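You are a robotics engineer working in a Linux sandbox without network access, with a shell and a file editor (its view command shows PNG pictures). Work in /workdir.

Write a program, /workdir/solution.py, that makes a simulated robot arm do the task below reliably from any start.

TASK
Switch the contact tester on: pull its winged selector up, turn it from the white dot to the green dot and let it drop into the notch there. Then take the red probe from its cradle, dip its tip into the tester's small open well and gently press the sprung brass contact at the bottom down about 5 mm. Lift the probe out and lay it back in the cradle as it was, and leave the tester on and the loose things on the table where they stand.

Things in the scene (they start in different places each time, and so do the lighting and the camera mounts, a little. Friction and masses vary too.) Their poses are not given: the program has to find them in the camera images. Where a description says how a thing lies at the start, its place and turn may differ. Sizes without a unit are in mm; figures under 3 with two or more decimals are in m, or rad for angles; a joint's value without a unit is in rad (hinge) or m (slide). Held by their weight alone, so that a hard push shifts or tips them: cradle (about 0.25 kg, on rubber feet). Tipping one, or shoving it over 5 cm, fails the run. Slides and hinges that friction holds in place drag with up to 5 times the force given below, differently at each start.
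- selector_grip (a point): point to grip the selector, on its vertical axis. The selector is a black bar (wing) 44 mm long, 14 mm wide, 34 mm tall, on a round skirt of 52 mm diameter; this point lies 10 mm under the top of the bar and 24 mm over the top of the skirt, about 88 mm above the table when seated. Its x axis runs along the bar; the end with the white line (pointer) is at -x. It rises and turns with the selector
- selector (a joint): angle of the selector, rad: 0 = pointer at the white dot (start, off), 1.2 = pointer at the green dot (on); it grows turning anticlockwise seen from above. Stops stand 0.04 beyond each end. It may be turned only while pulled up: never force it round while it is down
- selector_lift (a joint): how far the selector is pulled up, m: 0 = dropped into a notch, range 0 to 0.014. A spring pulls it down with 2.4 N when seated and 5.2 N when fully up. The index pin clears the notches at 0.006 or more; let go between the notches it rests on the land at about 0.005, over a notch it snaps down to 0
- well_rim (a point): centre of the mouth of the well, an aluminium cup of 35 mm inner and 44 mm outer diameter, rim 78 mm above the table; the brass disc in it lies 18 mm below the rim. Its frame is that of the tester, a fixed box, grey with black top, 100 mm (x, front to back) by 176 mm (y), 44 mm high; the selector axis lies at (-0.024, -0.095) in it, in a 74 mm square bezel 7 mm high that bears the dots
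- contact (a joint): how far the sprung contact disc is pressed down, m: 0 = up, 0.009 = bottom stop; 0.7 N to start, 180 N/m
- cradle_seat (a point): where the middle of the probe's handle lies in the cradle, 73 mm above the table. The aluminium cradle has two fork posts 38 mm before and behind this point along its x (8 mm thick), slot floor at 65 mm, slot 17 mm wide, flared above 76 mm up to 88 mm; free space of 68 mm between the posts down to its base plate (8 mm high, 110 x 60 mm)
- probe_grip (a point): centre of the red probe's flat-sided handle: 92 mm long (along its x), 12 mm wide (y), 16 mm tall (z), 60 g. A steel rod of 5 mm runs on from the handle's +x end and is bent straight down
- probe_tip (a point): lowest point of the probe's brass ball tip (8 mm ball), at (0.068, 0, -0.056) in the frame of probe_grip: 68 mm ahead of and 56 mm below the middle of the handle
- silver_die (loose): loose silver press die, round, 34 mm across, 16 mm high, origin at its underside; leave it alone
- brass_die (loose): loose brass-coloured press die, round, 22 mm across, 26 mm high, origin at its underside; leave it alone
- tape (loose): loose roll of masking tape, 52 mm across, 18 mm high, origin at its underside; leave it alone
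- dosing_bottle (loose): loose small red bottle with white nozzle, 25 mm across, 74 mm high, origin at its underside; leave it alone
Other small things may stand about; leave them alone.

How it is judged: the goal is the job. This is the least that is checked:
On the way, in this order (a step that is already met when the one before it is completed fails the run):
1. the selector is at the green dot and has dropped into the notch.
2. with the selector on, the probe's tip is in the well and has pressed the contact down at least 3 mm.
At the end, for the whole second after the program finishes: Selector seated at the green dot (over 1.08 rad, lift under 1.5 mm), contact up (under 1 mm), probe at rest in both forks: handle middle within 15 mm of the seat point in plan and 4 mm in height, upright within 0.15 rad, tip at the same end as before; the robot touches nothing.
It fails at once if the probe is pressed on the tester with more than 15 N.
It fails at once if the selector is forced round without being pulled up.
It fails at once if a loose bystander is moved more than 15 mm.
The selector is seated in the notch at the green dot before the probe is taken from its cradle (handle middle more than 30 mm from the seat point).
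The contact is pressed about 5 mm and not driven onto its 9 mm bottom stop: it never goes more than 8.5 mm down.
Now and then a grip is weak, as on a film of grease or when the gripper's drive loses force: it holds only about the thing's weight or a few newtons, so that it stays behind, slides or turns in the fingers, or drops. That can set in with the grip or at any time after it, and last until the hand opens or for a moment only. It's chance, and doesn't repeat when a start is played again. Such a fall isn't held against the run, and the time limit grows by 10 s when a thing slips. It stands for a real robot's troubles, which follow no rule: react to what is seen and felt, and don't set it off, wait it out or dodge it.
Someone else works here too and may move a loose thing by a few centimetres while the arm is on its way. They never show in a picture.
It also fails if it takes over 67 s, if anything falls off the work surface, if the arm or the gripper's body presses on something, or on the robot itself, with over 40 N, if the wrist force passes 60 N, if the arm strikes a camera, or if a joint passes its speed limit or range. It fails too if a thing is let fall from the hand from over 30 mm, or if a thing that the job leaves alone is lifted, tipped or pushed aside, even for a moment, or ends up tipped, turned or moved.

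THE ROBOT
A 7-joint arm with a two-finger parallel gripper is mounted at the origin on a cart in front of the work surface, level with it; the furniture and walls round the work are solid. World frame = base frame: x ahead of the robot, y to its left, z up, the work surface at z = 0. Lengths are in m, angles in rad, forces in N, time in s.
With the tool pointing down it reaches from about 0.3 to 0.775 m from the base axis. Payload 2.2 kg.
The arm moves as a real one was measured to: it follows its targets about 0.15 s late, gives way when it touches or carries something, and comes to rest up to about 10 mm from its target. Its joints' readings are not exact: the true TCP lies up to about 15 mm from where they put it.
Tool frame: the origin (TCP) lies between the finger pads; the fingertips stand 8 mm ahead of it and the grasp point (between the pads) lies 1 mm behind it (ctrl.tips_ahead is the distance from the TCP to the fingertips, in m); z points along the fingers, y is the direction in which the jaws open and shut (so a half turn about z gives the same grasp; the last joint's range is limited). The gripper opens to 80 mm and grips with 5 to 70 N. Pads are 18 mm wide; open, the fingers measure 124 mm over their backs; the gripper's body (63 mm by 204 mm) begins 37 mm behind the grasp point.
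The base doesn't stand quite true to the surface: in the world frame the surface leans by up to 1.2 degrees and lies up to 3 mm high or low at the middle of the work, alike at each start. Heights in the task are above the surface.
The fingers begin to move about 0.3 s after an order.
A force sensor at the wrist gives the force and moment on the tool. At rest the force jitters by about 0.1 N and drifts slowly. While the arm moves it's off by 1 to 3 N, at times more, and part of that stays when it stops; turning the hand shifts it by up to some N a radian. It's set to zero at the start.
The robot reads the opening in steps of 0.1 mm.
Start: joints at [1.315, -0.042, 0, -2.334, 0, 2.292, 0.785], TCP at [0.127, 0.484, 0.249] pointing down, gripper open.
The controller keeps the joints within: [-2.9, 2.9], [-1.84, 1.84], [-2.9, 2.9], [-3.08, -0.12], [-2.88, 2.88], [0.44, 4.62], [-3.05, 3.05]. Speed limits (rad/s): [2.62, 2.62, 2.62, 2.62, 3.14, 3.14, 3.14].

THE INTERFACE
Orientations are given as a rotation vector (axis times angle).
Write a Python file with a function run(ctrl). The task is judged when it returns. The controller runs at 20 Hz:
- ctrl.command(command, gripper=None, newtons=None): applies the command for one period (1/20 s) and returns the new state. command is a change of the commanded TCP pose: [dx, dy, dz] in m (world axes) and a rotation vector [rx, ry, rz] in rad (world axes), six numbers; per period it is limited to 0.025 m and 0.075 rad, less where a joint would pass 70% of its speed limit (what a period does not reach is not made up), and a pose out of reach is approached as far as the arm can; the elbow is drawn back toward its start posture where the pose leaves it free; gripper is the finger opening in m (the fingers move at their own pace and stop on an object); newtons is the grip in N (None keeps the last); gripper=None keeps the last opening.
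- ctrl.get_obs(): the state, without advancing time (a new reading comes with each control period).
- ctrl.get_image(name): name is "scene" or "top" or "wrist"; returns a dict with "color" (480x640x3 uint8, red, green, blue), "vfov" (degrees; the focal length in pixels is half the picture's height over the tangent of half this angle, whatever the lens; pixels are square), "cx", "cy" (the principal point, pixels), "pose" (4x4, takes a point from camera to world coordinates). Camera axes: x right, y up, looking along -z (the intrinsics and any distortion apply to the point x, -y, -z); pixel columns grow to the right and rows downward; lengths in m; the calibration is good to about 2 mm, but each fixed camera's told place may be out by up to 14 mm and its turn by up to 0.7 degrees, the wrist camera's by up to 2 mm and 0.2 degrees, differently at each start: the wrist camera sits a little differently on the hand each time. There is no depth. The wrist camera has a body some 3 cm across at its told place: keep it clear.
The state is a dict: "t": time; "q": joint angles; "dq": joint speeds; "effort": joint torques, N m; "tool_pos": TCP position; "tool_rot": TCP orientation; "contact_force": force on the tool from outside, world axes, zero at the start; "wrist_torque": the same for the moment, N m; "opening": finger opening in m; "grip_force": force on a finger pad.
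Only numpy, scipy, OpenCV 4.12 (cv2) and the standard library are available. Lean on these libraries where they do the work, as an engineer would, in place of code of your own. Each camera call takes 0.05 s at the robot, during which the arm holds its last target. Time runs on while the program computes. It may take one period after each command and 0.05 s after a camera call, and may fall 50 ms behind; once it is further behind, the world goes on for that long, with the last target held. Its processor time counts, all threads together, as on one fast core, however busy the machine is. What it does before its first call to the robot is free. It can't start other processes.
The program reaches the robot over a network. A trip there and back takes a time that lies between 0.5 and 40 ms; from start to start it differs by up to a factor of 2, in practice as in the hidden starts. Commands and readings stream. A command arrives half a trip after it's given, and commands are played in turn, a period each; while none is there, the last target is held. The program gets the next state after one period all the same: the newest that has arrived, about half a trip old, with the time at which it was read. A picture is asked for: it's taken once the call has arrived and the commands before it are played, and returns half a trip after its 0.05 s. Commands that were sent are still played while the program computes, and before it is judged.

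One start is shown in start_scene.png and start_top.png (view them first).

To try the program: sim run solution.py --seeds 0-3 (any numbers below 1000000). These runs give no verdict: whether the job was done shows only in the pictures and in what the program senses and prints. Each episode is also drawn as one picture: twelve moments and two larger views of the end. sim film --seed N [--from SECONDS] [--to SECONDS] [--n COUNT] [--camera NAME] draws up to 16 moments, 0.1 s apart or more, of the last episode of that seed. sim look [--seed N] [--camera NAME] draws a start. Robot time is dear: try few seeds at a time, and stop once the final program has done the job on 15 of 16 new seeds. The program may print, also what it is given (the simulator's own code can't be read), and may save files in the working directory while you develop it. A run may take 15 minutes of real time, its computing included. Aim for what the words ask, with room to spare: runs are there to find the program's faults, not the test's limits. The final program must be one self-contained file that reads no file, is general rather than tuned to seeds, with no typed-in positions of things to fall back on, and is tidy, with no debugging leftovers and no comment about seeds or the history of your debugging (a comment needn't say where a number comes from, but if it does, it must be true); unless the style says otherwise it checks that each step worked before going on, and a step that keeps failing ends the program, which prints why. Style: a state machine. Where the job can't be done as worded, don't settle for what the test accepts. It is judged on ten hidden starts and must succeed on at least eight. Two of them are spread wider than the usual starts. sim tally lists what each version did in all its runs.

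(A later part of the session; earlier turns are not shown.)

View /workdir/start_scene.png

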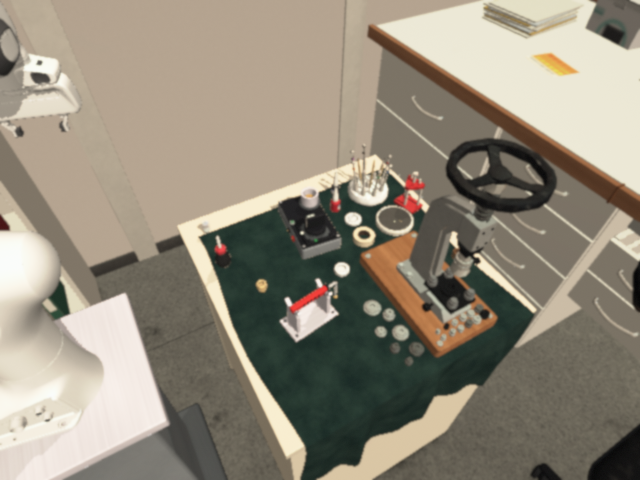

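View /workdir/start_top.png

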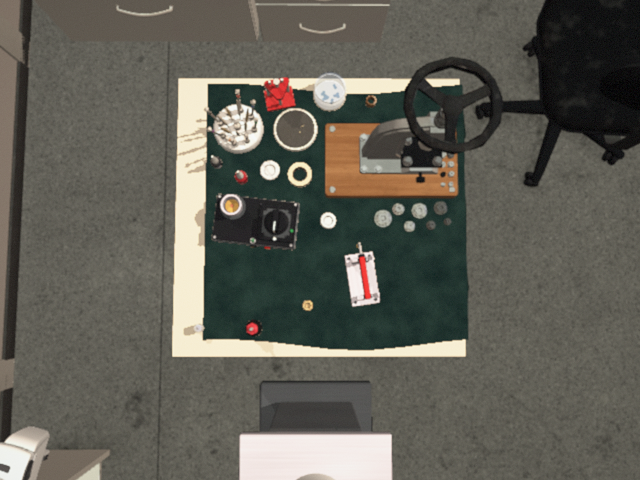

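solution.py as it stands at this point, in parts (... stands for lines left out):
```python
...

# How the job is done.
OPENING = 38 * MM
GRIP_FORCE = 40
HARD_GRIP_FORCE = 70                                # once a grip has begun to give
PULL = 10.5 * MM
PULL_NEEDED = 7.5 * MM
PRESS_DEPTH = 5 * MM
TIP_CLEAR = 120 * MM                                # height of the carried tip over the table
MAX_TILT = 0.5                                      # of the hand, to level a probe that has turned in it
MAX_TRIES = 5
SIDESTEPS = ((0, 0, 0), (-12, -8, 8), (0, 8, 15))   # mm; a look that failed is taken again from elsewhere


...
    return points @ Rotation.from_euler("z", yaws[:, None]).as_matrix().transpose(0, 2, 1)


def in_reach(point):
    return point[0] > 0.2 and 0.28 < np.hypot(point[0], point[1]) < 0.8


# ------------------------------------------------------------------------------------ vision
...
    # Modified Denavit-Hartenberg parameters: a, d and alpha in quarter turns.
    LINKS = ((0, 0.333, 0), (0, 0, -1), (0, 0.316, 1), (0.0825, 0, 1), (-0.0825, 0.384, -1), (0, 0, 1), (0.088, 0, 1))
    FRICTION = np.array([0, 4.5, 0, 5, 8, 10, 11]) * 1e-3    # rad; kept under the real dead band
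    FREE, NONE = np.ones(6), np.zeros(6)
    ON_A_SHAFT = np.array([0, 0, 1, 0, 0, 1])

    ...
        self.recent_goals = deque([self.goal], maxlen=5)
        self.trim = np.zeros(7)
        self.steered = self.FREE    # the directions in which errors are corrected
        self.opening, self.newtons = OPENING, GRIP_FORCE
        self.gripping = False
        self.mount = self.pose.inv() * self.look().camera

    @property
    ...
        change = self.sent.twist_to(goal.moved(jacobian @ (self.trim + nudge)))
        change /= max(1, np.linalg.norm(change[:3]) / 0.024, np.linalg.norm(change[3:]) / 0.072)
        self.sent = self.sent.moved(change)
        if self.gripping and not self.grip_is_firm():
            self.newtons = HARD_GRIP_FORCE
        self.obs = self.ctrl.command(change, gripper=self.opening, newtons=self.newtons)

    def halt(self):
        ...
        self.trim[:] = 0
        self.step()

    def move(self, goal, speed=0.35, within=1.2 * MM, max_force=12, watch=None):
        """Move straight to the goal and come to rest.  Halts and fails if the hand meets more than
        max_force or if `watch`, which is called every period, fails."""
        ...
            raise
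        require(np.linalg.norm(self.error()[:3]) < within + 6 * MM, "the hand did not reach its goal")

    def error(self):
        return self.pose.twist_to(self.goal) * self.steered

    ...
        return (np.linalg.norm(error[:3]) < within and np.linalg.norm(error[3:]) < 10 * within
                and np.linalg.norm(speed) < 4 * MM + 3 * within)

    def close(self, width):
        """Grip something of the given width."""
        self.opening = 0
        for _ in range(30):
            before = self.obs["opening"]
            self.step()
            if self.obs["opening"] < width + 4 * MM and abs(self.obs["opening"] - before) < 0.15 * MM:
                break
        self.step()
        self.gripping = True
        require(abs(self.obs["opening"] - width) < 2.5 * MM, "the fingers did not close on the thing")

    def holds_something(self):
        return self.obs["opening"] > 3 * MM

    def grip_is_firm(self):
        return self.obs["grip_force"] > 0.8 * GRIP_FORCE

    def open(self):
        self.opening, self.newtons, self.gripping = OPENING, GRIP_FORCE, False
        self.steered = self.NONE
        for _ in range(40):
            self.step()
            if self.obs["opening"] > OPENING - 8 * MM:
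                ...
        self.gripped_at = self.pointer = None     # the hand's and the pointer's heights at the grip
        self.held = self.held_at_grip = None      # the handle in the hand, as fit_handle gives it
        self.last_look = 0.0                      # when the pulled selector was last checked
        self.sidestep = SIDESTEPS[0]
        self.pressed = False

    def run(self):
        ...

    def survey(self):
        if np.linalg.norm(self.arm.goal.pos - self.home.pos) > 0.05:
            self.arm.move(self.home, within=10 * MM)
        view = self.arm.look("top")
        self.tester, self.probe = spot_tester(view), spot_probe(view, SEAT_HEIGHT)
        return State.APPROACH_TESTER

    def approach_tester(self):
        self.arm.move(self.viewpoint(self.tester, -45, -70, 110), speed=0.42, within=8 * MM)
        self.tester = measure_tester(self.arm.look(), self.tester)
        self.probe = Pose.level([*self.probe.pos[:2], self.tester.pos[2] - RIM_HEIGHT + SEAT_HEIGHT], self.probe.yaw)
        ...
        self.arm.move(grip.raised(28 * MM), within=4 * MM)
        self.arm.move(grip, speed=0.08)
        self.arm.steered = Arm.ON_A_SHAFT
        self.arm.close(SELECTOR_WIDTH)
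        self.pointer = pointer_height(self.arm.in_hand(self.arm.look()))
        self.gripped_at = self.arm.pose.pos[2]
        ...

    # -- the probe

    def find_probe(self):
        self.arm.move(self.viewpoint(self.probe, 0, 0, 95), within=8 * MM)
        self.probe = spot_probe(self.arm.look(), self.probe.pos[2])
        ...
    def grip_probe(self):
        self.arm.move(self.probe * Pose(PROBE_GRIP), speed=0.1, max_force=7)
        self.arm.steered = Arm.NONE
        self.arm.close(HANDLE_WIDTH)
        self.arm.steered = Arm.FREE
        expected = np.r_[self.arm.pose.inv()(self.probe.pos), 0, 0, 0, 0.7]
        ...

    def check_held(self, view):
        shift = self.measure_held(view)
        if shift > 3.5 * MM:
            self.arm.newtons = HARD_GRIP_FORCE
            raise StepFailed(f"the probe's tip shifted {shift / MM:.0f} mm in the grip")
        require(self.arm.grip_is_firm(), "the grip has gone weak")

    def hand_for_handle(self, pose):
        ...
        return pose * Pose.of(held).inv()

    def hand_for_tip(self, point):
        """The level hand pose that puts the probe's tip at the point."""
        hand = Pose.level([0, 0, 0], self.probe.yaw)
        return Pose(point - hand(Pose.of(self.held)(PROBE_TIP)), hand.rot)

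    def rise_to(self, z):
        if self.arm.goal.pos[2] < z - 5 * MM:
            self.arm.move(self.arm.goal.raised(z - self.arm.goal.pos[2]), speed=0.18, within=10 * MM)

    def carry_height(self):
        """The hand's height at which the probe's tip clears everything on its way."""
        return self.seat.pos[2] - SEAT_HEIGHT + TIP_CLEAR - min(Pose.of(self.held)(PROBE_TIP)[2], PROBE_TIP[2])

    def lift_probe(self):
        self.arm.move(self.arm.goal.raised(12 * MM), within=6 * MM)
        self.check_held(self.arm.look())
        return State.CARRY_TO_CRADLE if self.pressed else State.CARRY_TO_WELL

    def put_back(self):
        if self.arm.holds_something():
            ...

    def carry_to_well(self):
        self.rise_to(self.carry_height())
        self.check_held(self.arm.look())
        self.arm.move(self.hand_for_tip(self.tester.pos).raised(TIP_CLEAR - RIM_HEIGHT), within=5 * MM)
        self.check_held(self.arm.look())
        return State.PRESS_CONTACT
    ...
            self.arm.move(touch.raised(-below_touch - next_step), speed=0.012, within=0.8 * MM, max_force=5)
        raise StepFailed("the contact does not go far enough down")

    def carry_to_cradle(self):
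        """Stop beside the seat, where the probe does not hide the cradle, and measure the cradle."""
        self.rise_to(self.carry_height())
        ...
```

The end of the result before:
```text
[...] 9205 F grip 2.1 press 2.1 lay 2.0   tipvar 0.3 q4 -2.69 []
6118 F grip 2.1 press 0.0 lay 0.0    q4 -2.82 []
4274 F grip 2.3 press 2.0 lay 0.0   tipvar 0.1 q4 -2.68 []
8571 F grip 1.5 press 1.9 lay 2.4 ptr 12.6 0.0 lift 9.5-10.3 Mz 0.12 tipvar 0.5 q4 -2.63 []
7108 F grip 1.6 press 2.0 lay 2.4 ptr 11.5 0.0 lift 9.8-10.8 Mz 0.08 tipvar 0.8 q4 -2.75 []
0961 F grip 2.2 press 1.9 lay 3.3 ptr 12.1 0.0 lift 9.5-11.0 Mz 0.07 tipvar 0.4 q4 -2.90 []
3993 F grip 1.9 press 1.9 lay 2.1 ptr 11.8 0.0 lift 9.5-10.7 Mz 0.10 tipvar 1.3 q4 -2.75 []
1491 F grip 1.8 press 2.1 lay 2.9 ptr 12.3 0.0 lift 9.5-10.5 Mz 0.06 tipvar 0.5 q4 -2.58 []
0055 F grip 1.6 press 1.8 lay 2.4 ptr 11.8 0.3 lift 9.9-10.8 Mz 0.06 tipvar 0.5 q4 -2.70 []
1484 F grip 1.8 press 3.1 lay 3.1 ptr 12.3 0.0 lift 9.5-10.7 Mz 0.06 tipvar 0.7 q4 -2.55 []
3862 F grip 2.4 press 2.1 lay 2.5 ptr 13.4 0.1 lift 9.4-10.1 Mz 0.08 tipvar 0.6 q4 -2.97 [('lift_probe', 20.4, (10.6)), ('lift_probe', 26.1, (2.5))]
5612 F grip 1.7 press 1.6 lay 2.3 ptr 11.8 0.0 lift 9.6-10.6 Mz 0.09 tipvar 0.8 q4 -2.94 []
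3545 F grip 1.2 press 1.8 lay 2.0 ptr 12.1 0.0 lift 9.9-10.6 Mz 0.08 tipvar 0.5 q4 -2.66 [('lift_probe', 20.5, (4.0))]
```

```bash
cd /workdir; python3 - <<'E'
s=open('solution.py').read()
def rep(a,b,n=1):
    global s
    assert s.count(a)>=1,a
    s=s.replace(a,b)
rep('''GRIP_FORCE = 40
HARD_GRIP_FORCE = 70                                # once a grip has begun to give
''','''SELECTOR_GRIP_FORCE = 40
PROBE_GRIP_FORCE = 60                               # the contact's push tries to turn it in the fingers
''')
rep('''        self.opening, self.newtons = OPENING, GRIP_FORCE
        self.gripping = False
''','''        self.opening, self.newtons = OPENING, None
''')
rep('''        if self.gripping and not self.grip_is_firm():
            self.newtons = HARD_GRIP_FORCE
''','')
rep('def close(self, width):','def close(self, width, newtons):');rep('        self.opening = 0\n','        self.opening, self.newtons = 0, newtons\n');rep('        self.gripping = True\n','')
rep('0.8 * GRIP_FORCE','0.8 * self.newtons')
rep('''        self.opening, self.newtons, self.gripping = OPENING, GRIP_FORCE, False
        self.steered = self.NONE
''','''        self.opening, self.steered = OPENING, self.NONE
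''')
rep('close(SELECTOR_WIDTH)','close(SELECTOR_WIDTH, SELECTOR_GRIP_FORCE)');rep('close(HANDLE_WIDTH)','close(HANDLE_WIDTH, PROBE_GRIP_FORCE)')
rep('''        if shift > 3.5 * MM:
            self.arm.newtons = HARD_GRIP_FORCE
            raise StepFailed(f"the probe's tip shifted {shift / MM:.0f} mm in the grip")
''','''        require(shift < 3.5 * MM, f"the probe's tip shifted {shift / MM:.0f} mm in the grip")
''')
a=s.index('    def move(self');b=s.index('    def error(self')
s=s[:a]+'''    def move(self, goal, speed=0.35, within=1.2 * MM, max_force=12, watch=None, swing=False):
        """Move to the goal, straight or in a swing round the base, and come to rest.  Halts and fails
        if the hand meets more than max_force or if `watch`, which is called every period, fails."""
        start, way, force_before = self.goal, self.goal.twist_to(goal), self.force
        distance, angle = np.linalg.norm(way[:3]), np.linalg.norm(way[3:])
        steps = int(max(1.7 * distance / speed, 1.55 * angle, 3.4 * np.sqrt(distance), 0.2) / PERIOD) + 1
        try:
            for i in range(1, steps + self.SETTLING_STEPS):
                s = min(1, i / steps)
                share = s ** 3 * (10 - 15 * s + 6 * s * s)
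                waypoint = start.moved(share * way)
                if swing:
                    radius = (1 - share) * from_base(start.pos) + share * from_base(goal.pos)
                    waypoint.pos[:2] *= radius / from_base(waypoint.pos)
                last_force = self.force
                self.step(waypoint)
                pushes = np.linalg.norm([last_force - force_before, self.force - force_before], axis=1)
                require(pushes.min() < max_force and pushes.max() < 2 * max_force, "the hand met something")
                if watch:
                    watch()
                if i > steps + 2 and self.at_rest(within):
                    break
        except StepFailed:
            self.halt()
            raise
        require(np.linalg.norm(self.error()[:3]) < within + 6 * MM, "the hand did not reach its goal")

'''+s[b:]
rep('''    FREE, NONE =''','''    SETTLING_STEPS = 26
    FREE, NONE =''')
rep('''def in_reach(point):
    return point[0] > 0.2 and 0.28 < np.hypot(point[0], point[1]) < 0.8
''','''def from_base(point):
    return np.hypot(point[0], point[1])


def in_reach(point):
    return point[0] > 0.2 and 0.28 < from_base(point) < 0.8
''')
rep('self.arm.move(self.home, within=10 * MM)','self.arm.move(self.home, within=10 * MM, swing=True)')
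rep('speed=0.42, within=8 * MM)','speed=0.4, within=8 * MM, swing=True)')
rep('''        """The level hand pose that puts the probe's tip at the point."""
        hand = Pose.level([0, 0, 0], self.probe.yaw)
        return Pose(point - hand(Pose.of(self.held)(PROBE_TIP)), hand.rot)
''','''        """The level hand pose that puts the probe's tip at the point."""
        return Pose.level(point, self.dip_yaw) * Pose(-Pose.of(self.held)(PROBE_TIP))

    def choose_dip_yaw(self):
        """Keep the probe's heading, unless the hand would then come too near the base: in that
        case swing the handle round the well, to the side away from the selector."""
        for yaw in self.probe.yaw - np.arange(0, 1.6, 0.1):
            if from_base(Pose.level(self.tester.pos, yaw)(PROBE_GRIP - PROBE_TIP)) > MIN_REACH:
                return yaw
        raise StepFailed("the well is too near the base")
''')
rep('''        self.check_held(self.arm.look())
        self.arm.move(self.hand_for_tip(self.tester.pos).raised(TIP''','''        self.check_held(self.arm.look())
        self.dip_yaw = self.choose_dip_yaw()
        self.arm.move(self.hand_for_tip(self.tester.pos).raised(TIP''')
rep('''        self.sidestep = SIDESTEPS[0]
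''','''        self.dip_yaw = 0.0                        # the hand's heading at the well
        self.sidestep = SIDESTEPS[0]
''')
rep('''MAX_TRIES = 5
''','''MIN_REACH = 0.305
MAX_TRIES = 5
''')
open('solution.py','w').write(s)
E
cat > hook2.py <<'E'
MIN_REACH=0.375
def hook(j,r):
    for n,d in (('find_probe',[.025,-.025,0]),('carry_to_cradle',[-.02,.03,0])):
        def g(f=getattr(j,n),d=d,S=[]):
            if not S: j.probe=Pose.level(j.probe.pos+d,j.probe.yaw+.15); S.append(1)
            return f()
        setattr(j,n,g)
E
cat > hook3.py <<'E'
PROBE_GRIP=np.array([-10,0,-2])*MM
def hook(j,r):
    j.inspect_selector=lambda: State.FIND_PROBE
    def g(f=j.carry_to_well,S=[]):
        if not S:
            S.append(1); j.arm.newtons=5; PROBE_GRIP[0]=.01
        return f()
    j.carry_to_well=g
    def h(f=j.measure_held):
        def k(v):
            x=f(v); print(r.state,j.held*1e3); return x
        return k
    j.measure_held=h()
E
cat solution.py rec.py hook2.py > fa.py; cat solution.py rec.py hook3.py > fb.py; cat solution.py rec.py > dev.py; sim run fa.py --seeds 35; sim run fb.py --seeds 38; sim run dev.py --seeds 51
```

```text
seed 35: ran (42.6 s, 0.59 s of it while the program computed)
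  peaks (forces smoothed over 0.04 s; joint_speed as a share of its limit): {'wrist_N': 7.34, 'joint_speed': 0.36}
  printed:
      4.5 s  selector at 0.01 rad, lifted -0.7 mm
     15.4 s  selector at 1.23 rad, lifted 0.7 mm
     28.1 s  contact 0.2 mm down
     29.3 s  contact 1.6 mm down
     30.4 s  contact 4.7 mm down
     41.2 s  probe 0.2, -0.8, 0.5 mm from its seat
     41.2 s  done
    survey 0.0, approach_ 0.0, inspect_s 3.4, grip_sele 4.5, pull_sele 7.4, turn_sele 9.3, release_s 11.8, inspect_s 13.2, find_prob 15.4, inspect_p 17.8, grip_prob 19.5, lift_prob 21.5, carry_to_ 22.1, press_con 25.6, carry_to_ 30.4, lay_probe 35.6, release_p 39.1, inspect_p 40.6
    d/r_222622235.pkl
seed 35 drawn, picture: /workdir/pics/film_35_35.png
1 run
seed 38: ran (56.21 s, 0.5 s of it while the program computed)
  peaks (forces smoothed over 0.04 s; joint_speed as a share of its limit): {'wrist_N': 3.47, 'joint_speed': 0.22}
  printed:
    lift_probe [  9.92  -0.76  -4.95   0.   -23.95   4.37 700.  ]
      9.7 s  LIFT_PROBE failed: the probe's tip shifted 6 mm in the grip
    lift_probe [  9.07  -0.81   2.2    0.    -1.35   5.56 700.  ]
    carry_to_well [  9.55  -0.81   2.48   0.   -20.48   5.56 700.  ]
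    carry_to_well [  9.64  -0.81   2.47   0.   -23.72   5.56 700.  ]
    press_contact [  9.7   -0.81   2.47   0.   -26.71   5.56 700.  ]
     23.0 s  contact 0.1 mm down
    press_contact [  9.77  -0.81   2.77   0.   -64.71   5.56 700.  ]
     23.0 s  PRESS_CONTACT failed: the probe's tip shifted 7 mm in the grip
    carry_to_cradle [  9.66  -0.81   2.82   0.   -52.62   5.56 700.  ]
    lay_probe [  9.63  -0.81   2.81   0.   -52.05   5.56 700.  ]
    lift_probe [ -9.46  -0.91   2.15   0.    -4.99   0.12 700.  ]
    carry_to_well [ -9.47  -0.91   2.14   0.    -3.65   0.12 700.  ]
    carry_to_well [ -9.34  -0.91   2.03   0.    -9.72   0.12 700.  ]
    press_contact [ -9.33  -0.91   2.03   0.   -10.26   0.12 700.  ]
     43.1 s  contact 0.8 mm down
    press_contact [ -9.28  -0.91   1.97   0.   -13.1    0.12 700.  ]
     44.1 s  contact 3.8 mm down
    press_contact [ -9.47  -0.91   1.96   0.   -13.98   0.12 700.  ]
     44.8 s  contact 4.7 mm down
    carry_to_cradle [ -9.45  -0.91   2.12   0.    -4.74   0.12 700.  ]
    lay_probe [ -9.53  -0.91   2.19   0.    -1.64   0.12 700.  ]
     54.8 s  probe 0.0, -0.7, -0.1 mm from its seat
     54.8 s  done
    survey 0.0, approach_ 0.0, find_prob 2.9, inspect_p 4.8, grip_prob 6.1, lift_prob 9.1, put_back 9.7, release_p 11.0, inspect_p 12.5, grip_prob 13.3, lift_prob 16.2, carry_to_ 16.9, press_con 20.3, carry_to_ 23.0, lay_probe 27.1, release_p 31.7, inspect_p 33.2, grip_prob 34.0, lift_prob 36.4, carry_to_ 37.0, press_con 40.4, carry_to_ 44.8, lay_probe 48.9, release_p 52.9, inspect_p 54.4
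    d/r_222697322.pkl
seed 38 drawn, picture: /workdir/pics/film_36_38.png
1 run
seed 51: ran (45.33 s, 0.4 s of it while the program computed)
  peaks (forces smoothed over 0.04 s; joint_speed as a share of its limit): {'wrist_N': 6.11, 'joint_speed': 0.34}
  printed:
      5.0 s  selector at 0.01 rad, lifted -0.3 mm
     15.3 s  selector at 1.22 rad, lifted 0.4 mm
     21.5 s  LIFT_PROBE failed: the probe's tip shifted 7 mm in the grip
     33.7 s  contact 0.2 mm down
     35.3 s  contact 3.5 mm down
     35.8 s  contact 4.8 mm down
     43.9 s  probe -0.4, -0.5, -0.4 mm from its seat
     43.9 s  done
    survey 0.0, approach_ 0.0, inspect_s 3.8, grip_sele 5.0, pull_sele 8.0, turn_sele 9.3, release_s 11.8, inspect_s 13.1, find_prob 15.3, inspect_p 17.5, grip_prob 18.6, lift_prob 20.8, put_back 21.5, release_p 22.6, inspect_p 24.1, grip_prob 25.0, lift_prob 27.1, carry_to_ 27.8, press_con 30.9, carry_to_ 35.8, lay_probe 38.6, release_p 42.0, inspect_p 43.5
    d/r_222763036.pkl
seed 51 drawn, picture: /workdir/pics/film_37_51.png
1 run
```

View /workdir/pics/film_37_51.png

```bash
cd /workdir; cat solution.py
```

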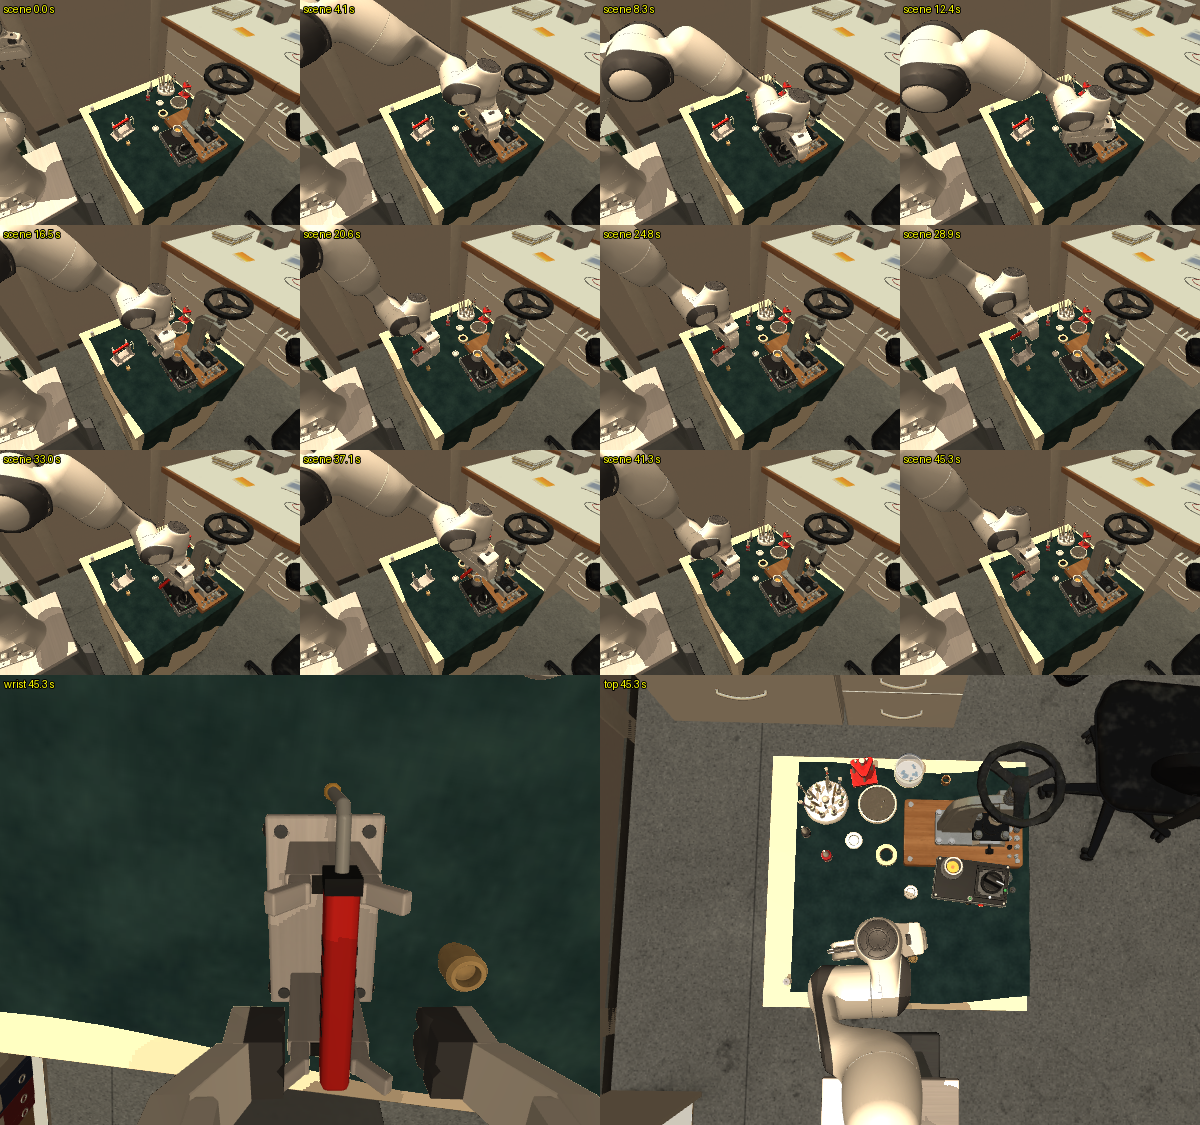

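```text
"""Switch the contact tester on, press its contact with the probe and lay the probe back.

The top camera finds the tester and the probe roughly.  Everything finer is measured with the
wrist camera from close by, so that the arm's joint errors drop out.  A state machine runs the
job; each state checks its own result and names the state that recovers from its failure.
"""
from collections import Counter, deque
from enum import Enum, auto
from itertools import combinations, product

import cv2
import numpy as np
from scipy.optimize import least_squares
from scipy.spatial import ConvexHull
from scipy.spatial.transform import Rotation

MM = 1e-3
PERIOD = 0.05

# The tester, in its own frame, whose origin is the mouth of the well.
RIM_HEIGHT = 78 * MM
DISC = np.array([0, 0, -18]) * MM
SELECTOR_GRIP = np.array([-24, -95, 10]) * MM
SELECTOR_WIDTH = 14 * MM
SELECTOR_ON = 1.2
LAND = 5 * MM                                       # the selector's lift between the notches
POINTER = (-21.5, -3, -1.6, 1.6, 10.3)              # x range, y range and z in the selector's frame, mm
MARKS = np.array([
    [19.2, 30.2, -33], [19.2, -130.2, -33], [-67.2, 30.2, -33], [-67.2, -130.2, -33],    # lid screws
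    [-36.7, -128.5, -27], [-66, -50.2, -32],                                             # green dot, lamp
]) * MM

# The probe, in the frame of its handle.
SEAT_HEIGHT = 73 * MM
HANDLE_WIDTH = 12 * MM
PROBE_TIP = np.array([68, 0, -56]) * MM
PROBE_GRIP = np.array([10, 0, -2]) * MM             # ahead of the middle, as the rod adds weight there
COLLAR_EDGE = np.array([[40, -6, 8.7], [40, 6, 8.7]]) * MM
HANDLE = np.array([[x, y * (3 + r * np.cos(a)), z * (5 + r * np.sin(a))]
                   for x, r in ((-46, 1), (-44, 3), (46, 3))
                   for y, z, a in product((-1, 1), (-1, 1), np.linspace(0, np.pi / 2, 5))]) * MM

# How the job is done.
OPENING = 38 * MM
SELECTOR_GRIP_FORCE = 40
PROBE_GRIP_FORCE = 60                               # the contact's push tries to turn it in the fingers
PULL = 10.5 * MM
PULL_NEEDED = 7.5 * MM
PRESS_DEPTH = 5 * MM
TIP_CLEAR = 120 * MM                                # height of the carried tip over the table
MAX_TILT = 0.5                                      # of the hand, to level a probe that has turned in it
MIN_REACH = 0.305
MAX_TRIES = 5
SIDESTEPS = ((0, 0, 0), (-12, -8, 8), (0, 8, 15))   # mm; a look that failed is taken again from elsewhere


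class StepFailed(Exception):
    """A step did not have the result it should have."""


def require(condition, complaint):
    if not condition:
        raise StepFailed(complaint)


# ---------------------------------------------------------------------------------- geometry

class Pose:
    """A rigid transform; calling it maps points from its frame to the parent frame."""

    def __init__(self, pos, rot=Rotation.identity()):
        self.pos, self.rot = np.array(pos, float), rot

    @classmethod
    def level(cls, pos, yaw):
        return cls(pos, Rotation.from_euler("z", yaw))

    @classmethod
    def of(cls, x):
        """The pose with x, y, z, roll, pitch and yaw as given."""
        return cls(x[:3], Rotation.from_euler("xyz", x[3:6]))

    def __call__(self, points):
        return np.asarray(points) @ self.rot.as_matrix().T + self.pos

    def __mul__(self, other):
        return Pose(self(other.pos), self.rot * other.rot)

    def inv(self):
        return Pose(-self.rot.inv().apply(self.pos), self.rot.inv())

    @property
    def yaw(self):
        return self.rot.as_euler("xyz")[2]

    def twist_to(self, other):
        return np.r_[other.pos - self.pos, (other.rot * self.rot.inv()).as_rotvec()]

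    def moved(self, twist):
        return Pose(self.pos + twist[:3], Rotation.from_rotvec(twist[3:]) * self.rot)

    def raised(self, height):
        return Pose(self.pos + [0, 0, height], self.rot)


def rectangle(x0, x1, y0, y1, z, grow=0, per_side=10):
    """Points along the edge of a level rectangle given in mm, each side moved out by `grow`."""
    x0, x1, y0, y1 = x0 - grow, x1 + grow, y0 - grow, y1 + grow
    corners = np.array([[x0, y0, z], [x1, y0, z], [x1, y1, z], [x0, y1, z], [x0, y0, z]]) * MM
    shares = (np.arange(per_side)[:, None] + 0.5) / per_side
    return np.concatenate([a + shares * (b - a) for a, b in zip(corners, corners[1:])])


def turned(points, yaws):
    """The points turned about z by each of the angles."""
    return points @ Rotation.from_euler("z", yaws[:, None]).as_matrix().transpose(0, 2, 1)


def from_base(point):
    return np.hypot(point[0], point[1])


def in_reach(point):
    return point[0] > 0.2 and 0.28 < from_base(point) < 0.8


# ------------------------------------------------------------------------------------ vision

class View:
    """A picture and its camera; the camera's frame has x right, y down and z ahead."""

    def __init__(self, image, camera=None):
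        self.image = image
        self.rgb = image["color"].astype(np.float32)
        self.focal = self.rgb.shape[0] / 2 / np.tan(np.radians(image["vfov"]) / 2)
        self.centre = np.array([image["cx"], image["cy"]])
        told = image["pose"]
        self.camera = camera or Pose(told[:3, 3], Rotation.from_matrix(told[:3, :3] * [1, -1, -1]))
        self.eye, self.axes = self.camera.pos, self.camera.rot.as_matrix()

    def project(self, points):
        local = (points - self.eye) @ self.axes
        return self.centre + self.focal * local[..., :2] / local[..., 2:]

    def on_plane(self, pixels, value, axis=2):
        """Where the pixels' rays meet the plane on which a coordinate has the given value."""
        rays = (pixels - self.centre) / self.focal @ self.axes[:, :2].T + self.axes[:, 2]
        return self.eye + rays * (value - self.eye[axis]) / rays[..., axis, None]

    def plan(self, pixels, z):
        return self.on_plane(pixels, z)[:, :2].astype(np.float32)

    def sample(self, layer, points):
        pixels = self.project(points).astype(np.float32)
        values = cv2.remap(layer.astype(np.float32), pixels.reshape(-1, *pixels.shape[-2:]), None,
                           cv2.INTER_LINEAR, borderMode=cv2.BORDER_REPLICATE)
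        return values.reshape(pixels.shape[:-1])

    def channels(self, blur):
        return cv2.split(cv2.GaussianBlur(self.rgb, (0, 0), blur))

    def red(self):
        r, g, b = cv2.split(self.rgb)
        return (r > 2.1 * np.maximum(g, b)) & (r > 50)

    def bright_details(self, min_area):
        """Outlines of small things that are brighter than what is around them, at several contrasts."""
        contrast = cv2.morphologyEx(self.image["color"].max(axis=2), cv2.MORPH_TOPHAT, np.ones((37, 37), np.uint8))
        contrast = cv2.morphologyEx(contrast, cv2.MORPH_OPEN, cv2.getStructuringElement(cv2.MORPH_ELLIPSE, (5, 5)))
        return [outline for level in (45, 70, 28, 100, 140) for outline in outlines(contrast > level, min_area)]


def outlines(mask, min_area):
    found, _ = cv2.findContours(mask.astype(np.uint8), cv2.RETR_LIST, cv2.CHAIN_APPROX_NONE)
    return [c[:, 0] for c in found if -cv2.contourArea(c, oriented=True) >= min_area]


def centroid(outline):
    moments = cv2.moments(outline)
    return np.array([moments["m10"], moments["m01"]]) / moments["m00"]


def bar_of(plan):
    """Middle, length, width and heading (within a quarter turn of x) of an oblong outline."""
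    box = cv2.boxPoints(cv2.minAreaRect(plan))
    across, along = sorted(np.diff(box[:3], axis=0), key=np.linalg.norm)
    heading = (np.arctan2(along[1], along[0]) + np.pi / 2) % np.pi - np.pi / 2
    return box.mean(axis=0), np.linalg.norm(along), np.linalg.norm(across), heading


def spot_tester(view):
    """Rough pose of the tester: a brass disc in the corner of a dark lid with cloth around it."""
    r, g, b = view.channels(1)
    cloth = np.clip((g - r) / 12, -0.3, 1) * (g < 130)
    not_lid = cloth + (g >= 130)
    lid = np.r_[rectangle(-68, 20, -132, 32, -34), rectangle(-55, 0, -115, -30, -34)]
    lid = lid[np.hypot(lid[:, 0], lid[:, 1]) > 32 * MM]
    yaws = np.radians(np.arange(-90, 90, 2))
    lids, surrounds = turned(lid, yaws), turned(rectangle(-86, 38, -150, 50, -50), yaws)
    best, tester = 0.3, None
    for yellowness in (25, 45, 65):
        for outline in outlines(np.minimum(r, g) - b > yellowness, 20):
            middle, length, width, _ = bar_of(view.plan(outline, RIM_HEIGHT + DISC[2]))
            if in_reach(middle) and width > 12 * MM and length < 48 * MM:
                rim = np.r_[middle, RIM_HEIGHT]
                score = (view.sample(cloth, surrounds + rim).mean(axis=1)
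                         - view.sample(not_lid, lids + rim).mean(axis=1))
                if score.max() > best:
                    best, tester = score.max(), Pose.level(rim, yaws[score.argmax()])
    require(tester, "the tester is not in sight")
    return tester


def spot_probe(view, z):
    """Rough pose of the probe, whose handle lies at height z: a red bar of the right size."""
    bars = [bar_of(view.plan(outline, z + 5 * MM)) for outline in outlines(view.red(), 40)]
    bars = [bar for bar in bars if in_reach(bar[0]) and 60 * MM < bar[1] < 110 * MM and bar[2] < 26 * MM]
    require(bars, "the probe is not in sight")
    middle, _, _, heading = min(bars, key=lambda bar: abs(bar[1] - 85 * MM))
    return Pose.level(np.r_[middle, z], heading)


def measure_tester(view, guess):
    """Pose of the tester from the round marks on its lid."""
    lid = guess(MARKS[0])[2]
    spots = []
    for outline in view.bright_details(20):
        plan = view.plan(outline, lid) / MM
        _, radius = cv2.minEnclosingCircle(plan)
        if 1.5 < radius < 7 and cv2.contourArea(plan) > 0.75 * np.pi * radius ** 2:
            spot = centroid(outline)
            if all(np.linalg.norm(spot - other) > 5 for other in spots):
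                spots.append(spot)
    require(len(spots) >= 4, "the marks on the tester are not in sight")
    spots = np.array(spots)

    # Lay each pair of screws on each fitting pair of spots; plan points are complex numbers.
    seen = view.plan(spots, lid) @ [1, 1j]
    expected = view.plan(view.project(guess(MARKS)), lid) @ [1, 1j]
    gaps = np.ones((len(MARKS), len(seen)))
    for i, j in combinations(range(4), 2):
        stretch = (seen - seen[:, None]) / (expected[j] - expected[i])
        for a, b in np.argwhere((abs(stretch - 1) < 0.3) & (abs(seen - expected[i]) < 0.07)[:, None]):
            trial = abs((seen[a] + stretch[a, b] * (expected - expected[i]))[:, None] - seen)
            gaps = min(gaps, trial, key=lambda g: np.minimum(g.min(axis=1), 4 * MM).sum())
    found = gaps.min(axis=1) < 4 * MM
    require(found.sum() >= 4, "the marks on the tester do not match")
    marks, pixels = MARKS[found], spots[gaps.argmin(axis=1)[found]]

    def misfit(x):
        return np.r_[(view.project(Pose.of(x)(marks)) - pixels).ravel(), x[3:5] / 0.04]

    fit = least_squares(misfit, np.r_[guess.pos, 0, 0, guess.yaw], loss="soft_l1", f_scale=0.5)
    require(np.median(abs(fit.fun)) < 1, "the marks on the tester fit badly")
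    return Pose.of(fit.x)


def measure_selector(view, tester):
    """Angle and lift of the selector: those at which its white pointer line stands out best."""
    angle, lift = SELECTOR_ON / 2, 4 * MM
    for step, turns, count in ((1, 24, 8), (0.3, 8, 8)):
        shade = np.log(view.channels(0.6 + step)[0] + 15)
        angles = angle + np.arange(-turns, turns + 1) * step * 0.03
        lifts = lift + np.arange(-count, count + 1) * step * MM
        grips = SELECTOR_GRIP + np.array(list(product([0], np.linspace(-0.8, 0.8, 5) * MM, lifts)))
        bright, dark = (view.sample(shade, tester(grips[:, None, None] + turned(rectangle(*POINTER, grow=grow), angles)))
                        for grow in (-0.4 - 0.6 * step, 0.4 + 0.6 * step))
        scores = (bright - dark).mean(axis=2)
        i, j = np.unravel_index(scores.argmax(), scores.shape)
        angle, lift = angles[j], grips[i, 2] - SELECTOR_GRIP[2]
    require(scores.max() > 0.15, "the selector's pointer is not in sight")
    return angle, lift


def pointer_height(view):
    """Height in the hand's frame of the inner end of the gripped selector's pointer line."""
    for outline in view.bright_details(60):
        end = outline[outline[:, 1] <= outline[:, 1].min() + 1].mean(axis=0)
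        _, y, z = view.on_plane(end, POINTER[1] * MM, axis=0)
        if abs(y) < 4.5 * MM and -8 * MM < z < 18 * MM:
            return z
    raise StepFailed("the selector's pointer is not between the fingers")


def fit_handle(view, start, free, gripped=False):
    """Fit the handle to its red outline, varying only the `free` ones of the seven figures:
    x, y, z, roll, pitch, yaw, and the pixels by which the outline falls short of the true edge."""
    middle = view.project(Pose.of(start).pos)
    found = outlines(view.red(), 800)
    require(found, "the probe is not in sight")
    outline = max(found, key=lambda c: cv2.pointPolygonTest(c, tuple(middle), True))
    usable = ((outline > 1) & (outline < np.array(view.rgb.shape[1::-1]) - 2)).all(axis=1)
    if gripped:    # the left finger hides the left edge, along which the outline runs downward
        usable &= np.roll(outline[:, 1], -3) <= np.roll(outline[:, 1], 3) + 1
    outline = outline[usable][::2]

    def complete(values):
        x = np.array(start, float)
        x[free] = values
        return x

    def misfit(values):
        x = complete(values)
        pose = Pose.of(x)
        sides = ConvexHull(view.project(pose(HANDLE))).equations
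        right, left = view.project(pose(COLLAR_EDGE))
        ahead = np.array([right[1] - left[1], left[0] - right[0]]) / np.linalg.norm(right - left)
        outside = np.c_[outline @ sides[:, :2].T + sides[:, 2], (outline - left) @ ahead]
        return outside.max(axis=1) + x[6]

    def solve(values, loss, f_scale):
        scale = np.array([MM, MM, MM, 0.02, 0.02, 0.02, 0.5])[free]
        return least_squares(misfit, values, x_scale=scale, loss=loss, f_scale=f_scale, max_nfev=15, ftol=1e-3)

    # Starting near ignores red things behind the handle; starting wide follows a large shift.
    near = np.array(start)[free]
    wide = solve(near, "soft_l1", 3).x
    fit = min((solve(values, "cauchy", 0.7) for values in (near, wide)), key=lambda result: result.cost)
    return complete(fit.x), np.median(abs(fit.fun))


def measure_probe(view, z):
    """Pose of the probe lying level with its handle near height z."""
    rough = spot_probe(view, z)
    x, misfit = fit_handle(view, np.r_[rough.pos, 0, 0, rough.yaw, 0.5], [0, 1, 2, 5, 6])
    require(abs(x[2] - z) < 20 * MM, "the probe is not on its cradle")
    require(misfit < 1, "the probe's outline does not fit")
    return Pose.of(x)


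def measure_cradle(view, guess):
    """Pose of the empty cradle's seat, from the dark floors of its slots and its bright base plate."""
    def edges(margin):
        slots = [rectangle(x - 4, x + 4, -8, 8, -8, grow=margin, per_side=6) for x in (-38, 38)]
        return np.concatenate(slots + [rectangle(-55, 55, -30, 30, -65, grow=-margin)])
< truncated lines 336-480 >
...quire(np.linalg.norm(self.error()[:3]) < within + 6 * MM, "the hand did not reach its goal")

    def error(self):
        return self.pose.twist_to(self.goal) * self.steered

    def at_rest(self, within):
        error, speed = self.error(), (self.jacobian() @ self.obs["dq"])[:3]
        return (np.linalg.norm(error[:3]) < within and np.linalg.norm(error[3:]) < 10 * within
                and np.linalg.norm(speed) < 4 * MM + 3 * within)

    def close(self, width, newtons):
        """Grip something of the given width."""
        self.opening, self.newtons = 0, newtons
        for _ in range(30):
            before = self.obs["opening"]
            self.step()
            if self.obs["opening"] < width + 4 * MM and abs(self.obs["opening"] - before) < 0.15 * MM:
                break
        self.step()
        require(abs(self.obs["opening"] - width) < 2.5 * MM, "the fingers did not close on the thing")

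    def holds_something(self):
        return self.obs["opening"] > 3 * MM

    def grip_is_firm(self):
        return self.obs["grip_force"] > 0.8 * self.newtons

    def open(self):
        self.opening, self.steered = OPENING, self.NONE
        for _ in range(40):
            self.step()
            if self.obs["opening"] > OPENING - 8 * MM:
                break
        self.steered = self.FREE
        require(self.obs["opening"] > OPENING - 8 * MM, "the fingers did not open")


# --------------------------------------------------------------------------------------- job

class State(Enum):
    SURVEY = auto()
    APPROACH_TESTER = auto()
    INSPECT_SELECTOR = auto()
    GRIP_SELECTOR = auto()
    PULL_SELECTOR = auto()
    TURN_SELECTOR = auto()
    RELEASE_SELECTOR = auto()
    FIND_PROBE = auto()
    INSPECT_PROBE = auto()
    GRIP_PROBE = auto()
    LIFT_PROBE = auto()
    PUT_BACK = auto()
    CARRY_TO_WELL = auto()
    PRESS_CONTACT = auto()
    CARRY_TO_CRADLE = auto()
    LAY_PROBE = auto()
    RELEASE_PROBE = auto()
    DONE = auto()


RECOVERY = {
    State.SURVEY: State.SURVEY,
    State.APPROACH_TESTER: State.SURVEY,
    State.INSPECT_SELECTOR: State.APPROACH_TESTER,
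    State.GRIP_SELECTOR: State.RELEASE_SELECTOR,
    State.PULL_SELECTOR: State.RELEASE_SELECTOR,
    State.TURN_SELECTOR: State.RELEASE_SELECTOR,
    State.RELEASE_SELECTOR: State.RELEASE_SELECTOR,
    State.FIND_PROBE: State.FIND_PROBE,
    State.INSPECT_PROBE: State.FIND_PROBE,
    State.GRIP_PROBE: State.RELEASE_PROBE,
    State.LIFT_PROBE: State.PUT_BACK,
    State.PUT_BACK: State.RELEASE_PROBE,
    State.CARRY_TO_WELL: State.CARRY_TO_CRADLE,
    State.PRESS_CONTACT: State.CARRY_TO_CRADLE,
    State.CARRY_TO_CRADLE: State.CARRY_TO_CRADLE,
    State.LAY_PROBE: State.CARRY_TO_CRADLE,
    State.RELEASE_PROBE: State.RELEASE_PROBE,
}


class Job:
    """Each state is the method of the same name; it returns the next state or raises StepFailed."""

    def __init__(self, ctrl):
        self.arm = Arm(ctrl)
        self.home = self.arm.pose
        self.tester = self.probe = None           # their poses, the probe's when last at rest
        self.seat = None                          # the pose in which the cradle holds the probe
        self.angle = self.lift = 0.0              # of the selector when last inspected
        self.gripped_at = self.pointer = None     # the hand's and the pointer's heights at the grip
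        self.held = self.held_at_grip = None      # the handle in the hand, as fit_handle gives it
        self.last_look = 0.0                      # when the pulled selector was last checked
        self.dip_yaw = 0.0                        # the hand's heading at the well
        self.sidestep = SIDESTEPS[0]
        self.pressed = False

    def run(self):
        state, tries, failures, trouble = State.SURVEY, Counter(), Counter(), "its result did not last"
        while state is not State.DONE:
            tries[state] += 1
            if tries[state] > MAX_TRIES:
                self.report(f"giving up after {MAX_TRIES} tries at {state.name}: {trouble}")
                return
            self.sidestep = SIDESTEPS[failures[state] % len(SIDESTEPS)]
            try:
                state = getattr(self, state.name.lower())()
            except StepFailed as failure:
                failures[state] += 1
                trouble = str(failure)
                self.report(f"{state.name} failed: {trouble}")
                state = RECOVERY[state]
        self.report("done")

    def report(self, text):
        print(f"{self.arm.obs['t']:5.1f} s  {text}")

    def viewpoint(self, thing, x, y, z):
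        """A level hand pose that heads as the thing does, at an offset from it given in mm."""
        return Pose.level(thing(np.add([x, y, z], self.sidestep) * MM), thing.yaw)

    # -- the selector

    def survey(self):
        if np.linalg.norm(self.arm.goal.pos - self.home.pos) > 0.05:
            self.arm.move(self.home, within=10 * MM, swing=True)
        view = self.arm.look("top")
        self.tester, self.probe = spot_tester(view), spot_probe(view, SEAT_HEIGHT)
        return State.APPROACH_TESTER

    def approach_tester(self):
        self.arm.move(self.viewpoint(self.tester, -45, -70, 110), speed=0.4, within=8 * MM, swing=True)
        self.tester = measure_tester(self.arm.look(), self.tester)
        self.probe = Pose.level([*self.probe.pos[:2], self.tester.pos[2] - RIM_HEIGHT + SEAT_HEIGHT], self.probe.yaw)
        return State.INSPECT_SELECTOR

    def inspect_selector(self):
        self.arm.move(self.viewpoint(self.tester, -34, -88, 66), within=3 * MM)
        view = self.arm.look()
        self.tester = measure_tester(view, self.tester)
        angle, lift = measure_selector(view, self.tester)
        self.report(f"selector at {angle:.2f} rad, lifted {lift / MM:.1f} mm")
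        seated = lift < LAND / 2
        if seated and angle > SELECTOR_ON - 0.1:
            return State.FIND_PROBE
        self.angle, self.lift = (0.0, 0.0) if seated and angle < 0.1 else (angle, LAND)
        return State.GRIP_SELECTOR

    def grip_selector(self):
        grip = self.tester * Pose.level(SELECTOR_GRIP + [0, 0, self.lift - 1 * MM], self.angle)
        self.arm.move(grip.raised(28 * MM), within=4 * MM)
        self.arm.move(grip, speed=0.08)
        self.arm.steered = Arm.ON_A_SHAFT
        self.arm.close(SELECTOR_WIDTH, SELECTOR_GRIP_FORCE)
        self.pointer = pointer_height(self.arm.in_hand(self.arm.look()))
        self.gripped_at = self.arm.pose.pos[2]
        return State.PULL_SELECTOR

    def check_pulled_up(self):
        slip = self.pointer - pointer_height(self.arm.in_hand(self.arm.look()))
        self.last_look = self.arm.obs["t"]
        lift = self.lift + self.arm.pose.pos[2] - self.gripped_at - slip
        require(slip < 2.5 * MM, f"the selector slid {slip / MM:.1f} mm in the fingers")
        require(lift > PULL_NEEDED, f"the selector is only {lift / MM:.1f} mm up")

    def pull_selector(self):
        rise = PULL - self.lift + self.gripped_at - self.arm.goal.pos[2]
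        self.arm.move(self.arm.goal.raised(rise), speed=0.03, max_force=22)
        self.check_pulled_up()
        return State.TURN_SELECTOR

    def turn_selector(self):
        torque_before = self.arm.obs["wrist_torque"][2]

        def watch():
            require(abs(self.arm.obs["wrist_torque"][2] - torque_before) < 0.4, "the selector resists turning")
            if self.arm.obs["t"] > self.last_look + 0.35 or not self.arm.grip_is_firm():
                self.check_pulled_up()

        turn = Pose.level([0, 0, 0], SELECTOR_ON - self.angle)
        self.arm.move(self.arm.goal * turn, within=1.5 * MM, max_force=25, watch=watch)
        return State.RELEASE_SELECTOR

    def release_selector(self):
        self.arm.open()
        self.arm.move(self.arm.goal.raised(35 * MM), within=10 * MM, max_force=25)
        return State.INSPECT_SELECTOR

    # -- the probe

    def find_probe(self):
        self.arm.move(self.viewpoint(self.probe, 0, 0, 95), within=8 * MM)
        self.probe = spot_probe(self.arm.look(), self.probe.pos[2])
        return State.INSPECT_PROBE

    def inspect_probe(self):
        """Measure the probe from just above, and again if it was not where it was expected."""
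        for _ in range(3):
            expected = self.probe
            self.arm.move(self.viewpoint(expected, 8, 0, 48), within=2.5 * MM)
            self.probe = measure_probe(self.arm.look(), (self.seat or expected).pos[2])
            if np.linalg.norm(self.probe.pos - expected.pos) < 9 * MM:
                break
        else:
            raise StepFailed("the probe does not lie still")
        self.seat = self.seat or self.probe
        if self.pressed:
            x, y, z = self.seat.inv()(self.probe.pos) / MM
            self.report(f"probe {x:.1f}, {y:.1f}, {z:.1f} mm from its seat")
            if abs(x) < 7 and abs(y) < 5 and abs(z) < 3:
                return State.DONE
        return State.GRIP_PROBE

    def grip_probe(self):
        self.arm.move(self.probe * Pose(PROBE_GRIP), speed=0.1, max_force=7)
        self.arm.steered = Arm.NONE
        self.arm.close(HANDLE_WIDTH, PROBE_GRIP_FORCE)
        self.arm.steered = Arm.FREE
        expected = np.r_[self.arm.pose.inv()(self.probe.pos), 0, 0, 0, 0.7]
        self.held, misfit = fit_handle(self.arm.in_hand(self.arm.look()), expected, [0, 1, 5], gripped=True)
        self.held_at_grip = self.held
        require(misfit < 1.5 and np.linalg.norm(self.held[:3] - expected[:3]) < 7 * MM,
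                "the probe does not lie in the fingers as it should")
        require(self.arm.grip_is_firm(), "the grip is weak")
        return State.LIFT_PROBE

    def measure_held(self, view):
        """Measure how the probe lies in the hand; returns how far its tip has shifted since the grip."""
        require(self.arm.holds_something(), "the probe has left the fingers")
        self.held, _ = fit_handle(self.arm.in_hand(view), self.held, [0, 2, 4], gripped=True)
        return np.linalg.norm(Pose.of(self.held)(PROBE_TIP) - Pose.of(self.held_at_grip)(PROBE_TIP))

    def check_held(self, view):
        shift = self.measure_held(view)
        require(shift < 3.5 * MM, f"the probe's tip shifted {shift / MM:.0f} mm in the grip")
        require(self.arm.grip_is_firm(), "the grip has gone weak")

    def hand_for_handle(self, pose):
        """The hand pose that puts the handle at the pose, as far as the hand may tilt for that."""
        held = self.held.copy()
        held[4] = np.clip(held[4], -MAX_TILT, MAX_TILT)
        return pose * Pose.of(held).inv()

    def hand_for_tip(self, point):
        """The level hand pose that puts the probe's tip at the point."""
        return Pose.level(point, self.dip_yaw) * Pose(-Pose.of(self.held)(PROBE_TIP))

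    def choose_dip_yaw(self):
        """Keep the probe's heading, unless the hand would then come too near the base: in that
        case swing the handle round the well, to the side away from the selector."""
        for yaw in self.probe.yaw - np.arange(0, 1.6, 0.1):
            if from_base(Pose.level(self.tester.pos, yaw)(PROBE_GRIP - PROBE_TIP)) > MIN_REACH:
                return yaw
        raise StepFailed("the well is too near the base")

    def rise_to(self, z):
        if self.arm.goal.pos[2] < z - 5 * MM:
            self.arm.move(self.arm.goal.raised(z - self.arm.goal.pos[2]), speed=0.18, within=10 * MM)

    def carry_height(self):
        """The hand's height at which the probe's tip clears everything on its way."""
        return self.seat.pos[2] - SEAT_HEIGHT + TIP_CLEAR - min(Pose.of(self.held)(PROBE_TIP)[2], PROBE_TIP[2])

    def lift_probe(self):
        self.arm.move(self.arm.goal.raised(12 * MM), within=6 * MM)
        self.check_held(self.arm.look())
        return State.CARRY_TO_CRADLE if self.pressed else State.CARRY_TO_WELL

    def put_back(self):
        if self.arm.holds_something():
            self.arm.move(self.hand_for_handle(self.probe), speed=0.05, within=2 * MM, max_force=5)
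        return State.RELEASE_PROBE

    def carry_to_well(self):
        self.rise_to(self.carry_height())
        self.check_held(self.arm.look())
        self.dip_yaw = self.choose_dip_yaw()
        self.arm.move(self.hand_for_tip(self.tester.pos).raised(TIP_CLEAR - RIM_HEIGHT), within=5 * MM)
        self.check_held(self.arm.look())
        return State.PRESS_CONTACT

    def press_contact(self):
        """Lower the tip in small steps; the disc looks the smaller the further down it is."""
        self.arm.move(self.hand_for_tip(self.tester.pos).raised(8 * MM), within=3 * MM, max_force=6)
        view = self.arm.look()
        self.check_held(view)
        disc, radius_up = measure_disc(view, self.tester(DISC))
        touch = self.hand_for_tip(disc)
        self.arm.move(touch.raised(1 * MM), speed=0.05, max_force=6)
        for _ in range(6):
            view = self.arm.look()
            depth = (view.eye[2] - disc[2]) * (radius_up / measure_disc(view, disc)[1] - 1)
            self.report(f"contact {depth / MM:.1f} mm down")
            if depth > PRESS_DEPTH - 0.7 * MM:
                self.pressed = True
                return State.CARRY_TO_CRADLE
            self.check_held(view)
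            below_touch = touch.pos[2] - self.arm.pose.pos[2]
            require(below_touch - depth < 5.5 * MM, "the contact does not give way")
            next_step = min(PRESS_DEPTH + 0.2 * MM - depth, 3.5 * MM)
            self.arm.move(touch.raised(-below_touch - next_step), speed=0.012, within=0.8 * MM, max_force=5)
        raise StepFailed("the contact does not go far enough down")

    def carry_to_cradle(self):
        """Stop beside the seat, where the probe does not hide the cradle, and measure the cradle."""
        self.rise_to(self.carry_height())
        if not self.arm.holds_something():
            return State.RELEASE_PROBE
        self.seat = Pose.level([*self.probe.pos[:2], self.seat.pos[2]], self.probe.yaw)
        for _ in range(3):
            expected = self.seat
            height = (self.carry_height() - expected.pos[2]) / MM
            self.arm.move(self.viewpoint(expected, 4, -22, height), within=3 * MM)
            view = self.arm.look()
            self.measure_held(view)
            self.seat = self.probe = measure_cradle(view, expected)
            if np.linalg.norm(self.seat.pos - expected.pos) < 8 * MM:
                return State.LAY_PROBE
        raise StepFailed("the cradle does not stand still")

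    def lay_probe(self):
        self.arm.move(self.hand_for_handle(self.seat.raised(18 * MM)), speed=0.13, max_force=5)
        self.measure_held(self.arm.look())
        self.arm.move(self.hand_for_handle(self.seat), speed=0.03, max_force=6)
        return State.RELEASE_PROBE

    def release_probe(self):
        self.arm.open()
        self.rise_to(self.probe.pos[2] + 48 * MM)
        return State.INSPECT_PROBE


def run(ctrl):
    Job(ctrl).run()
```

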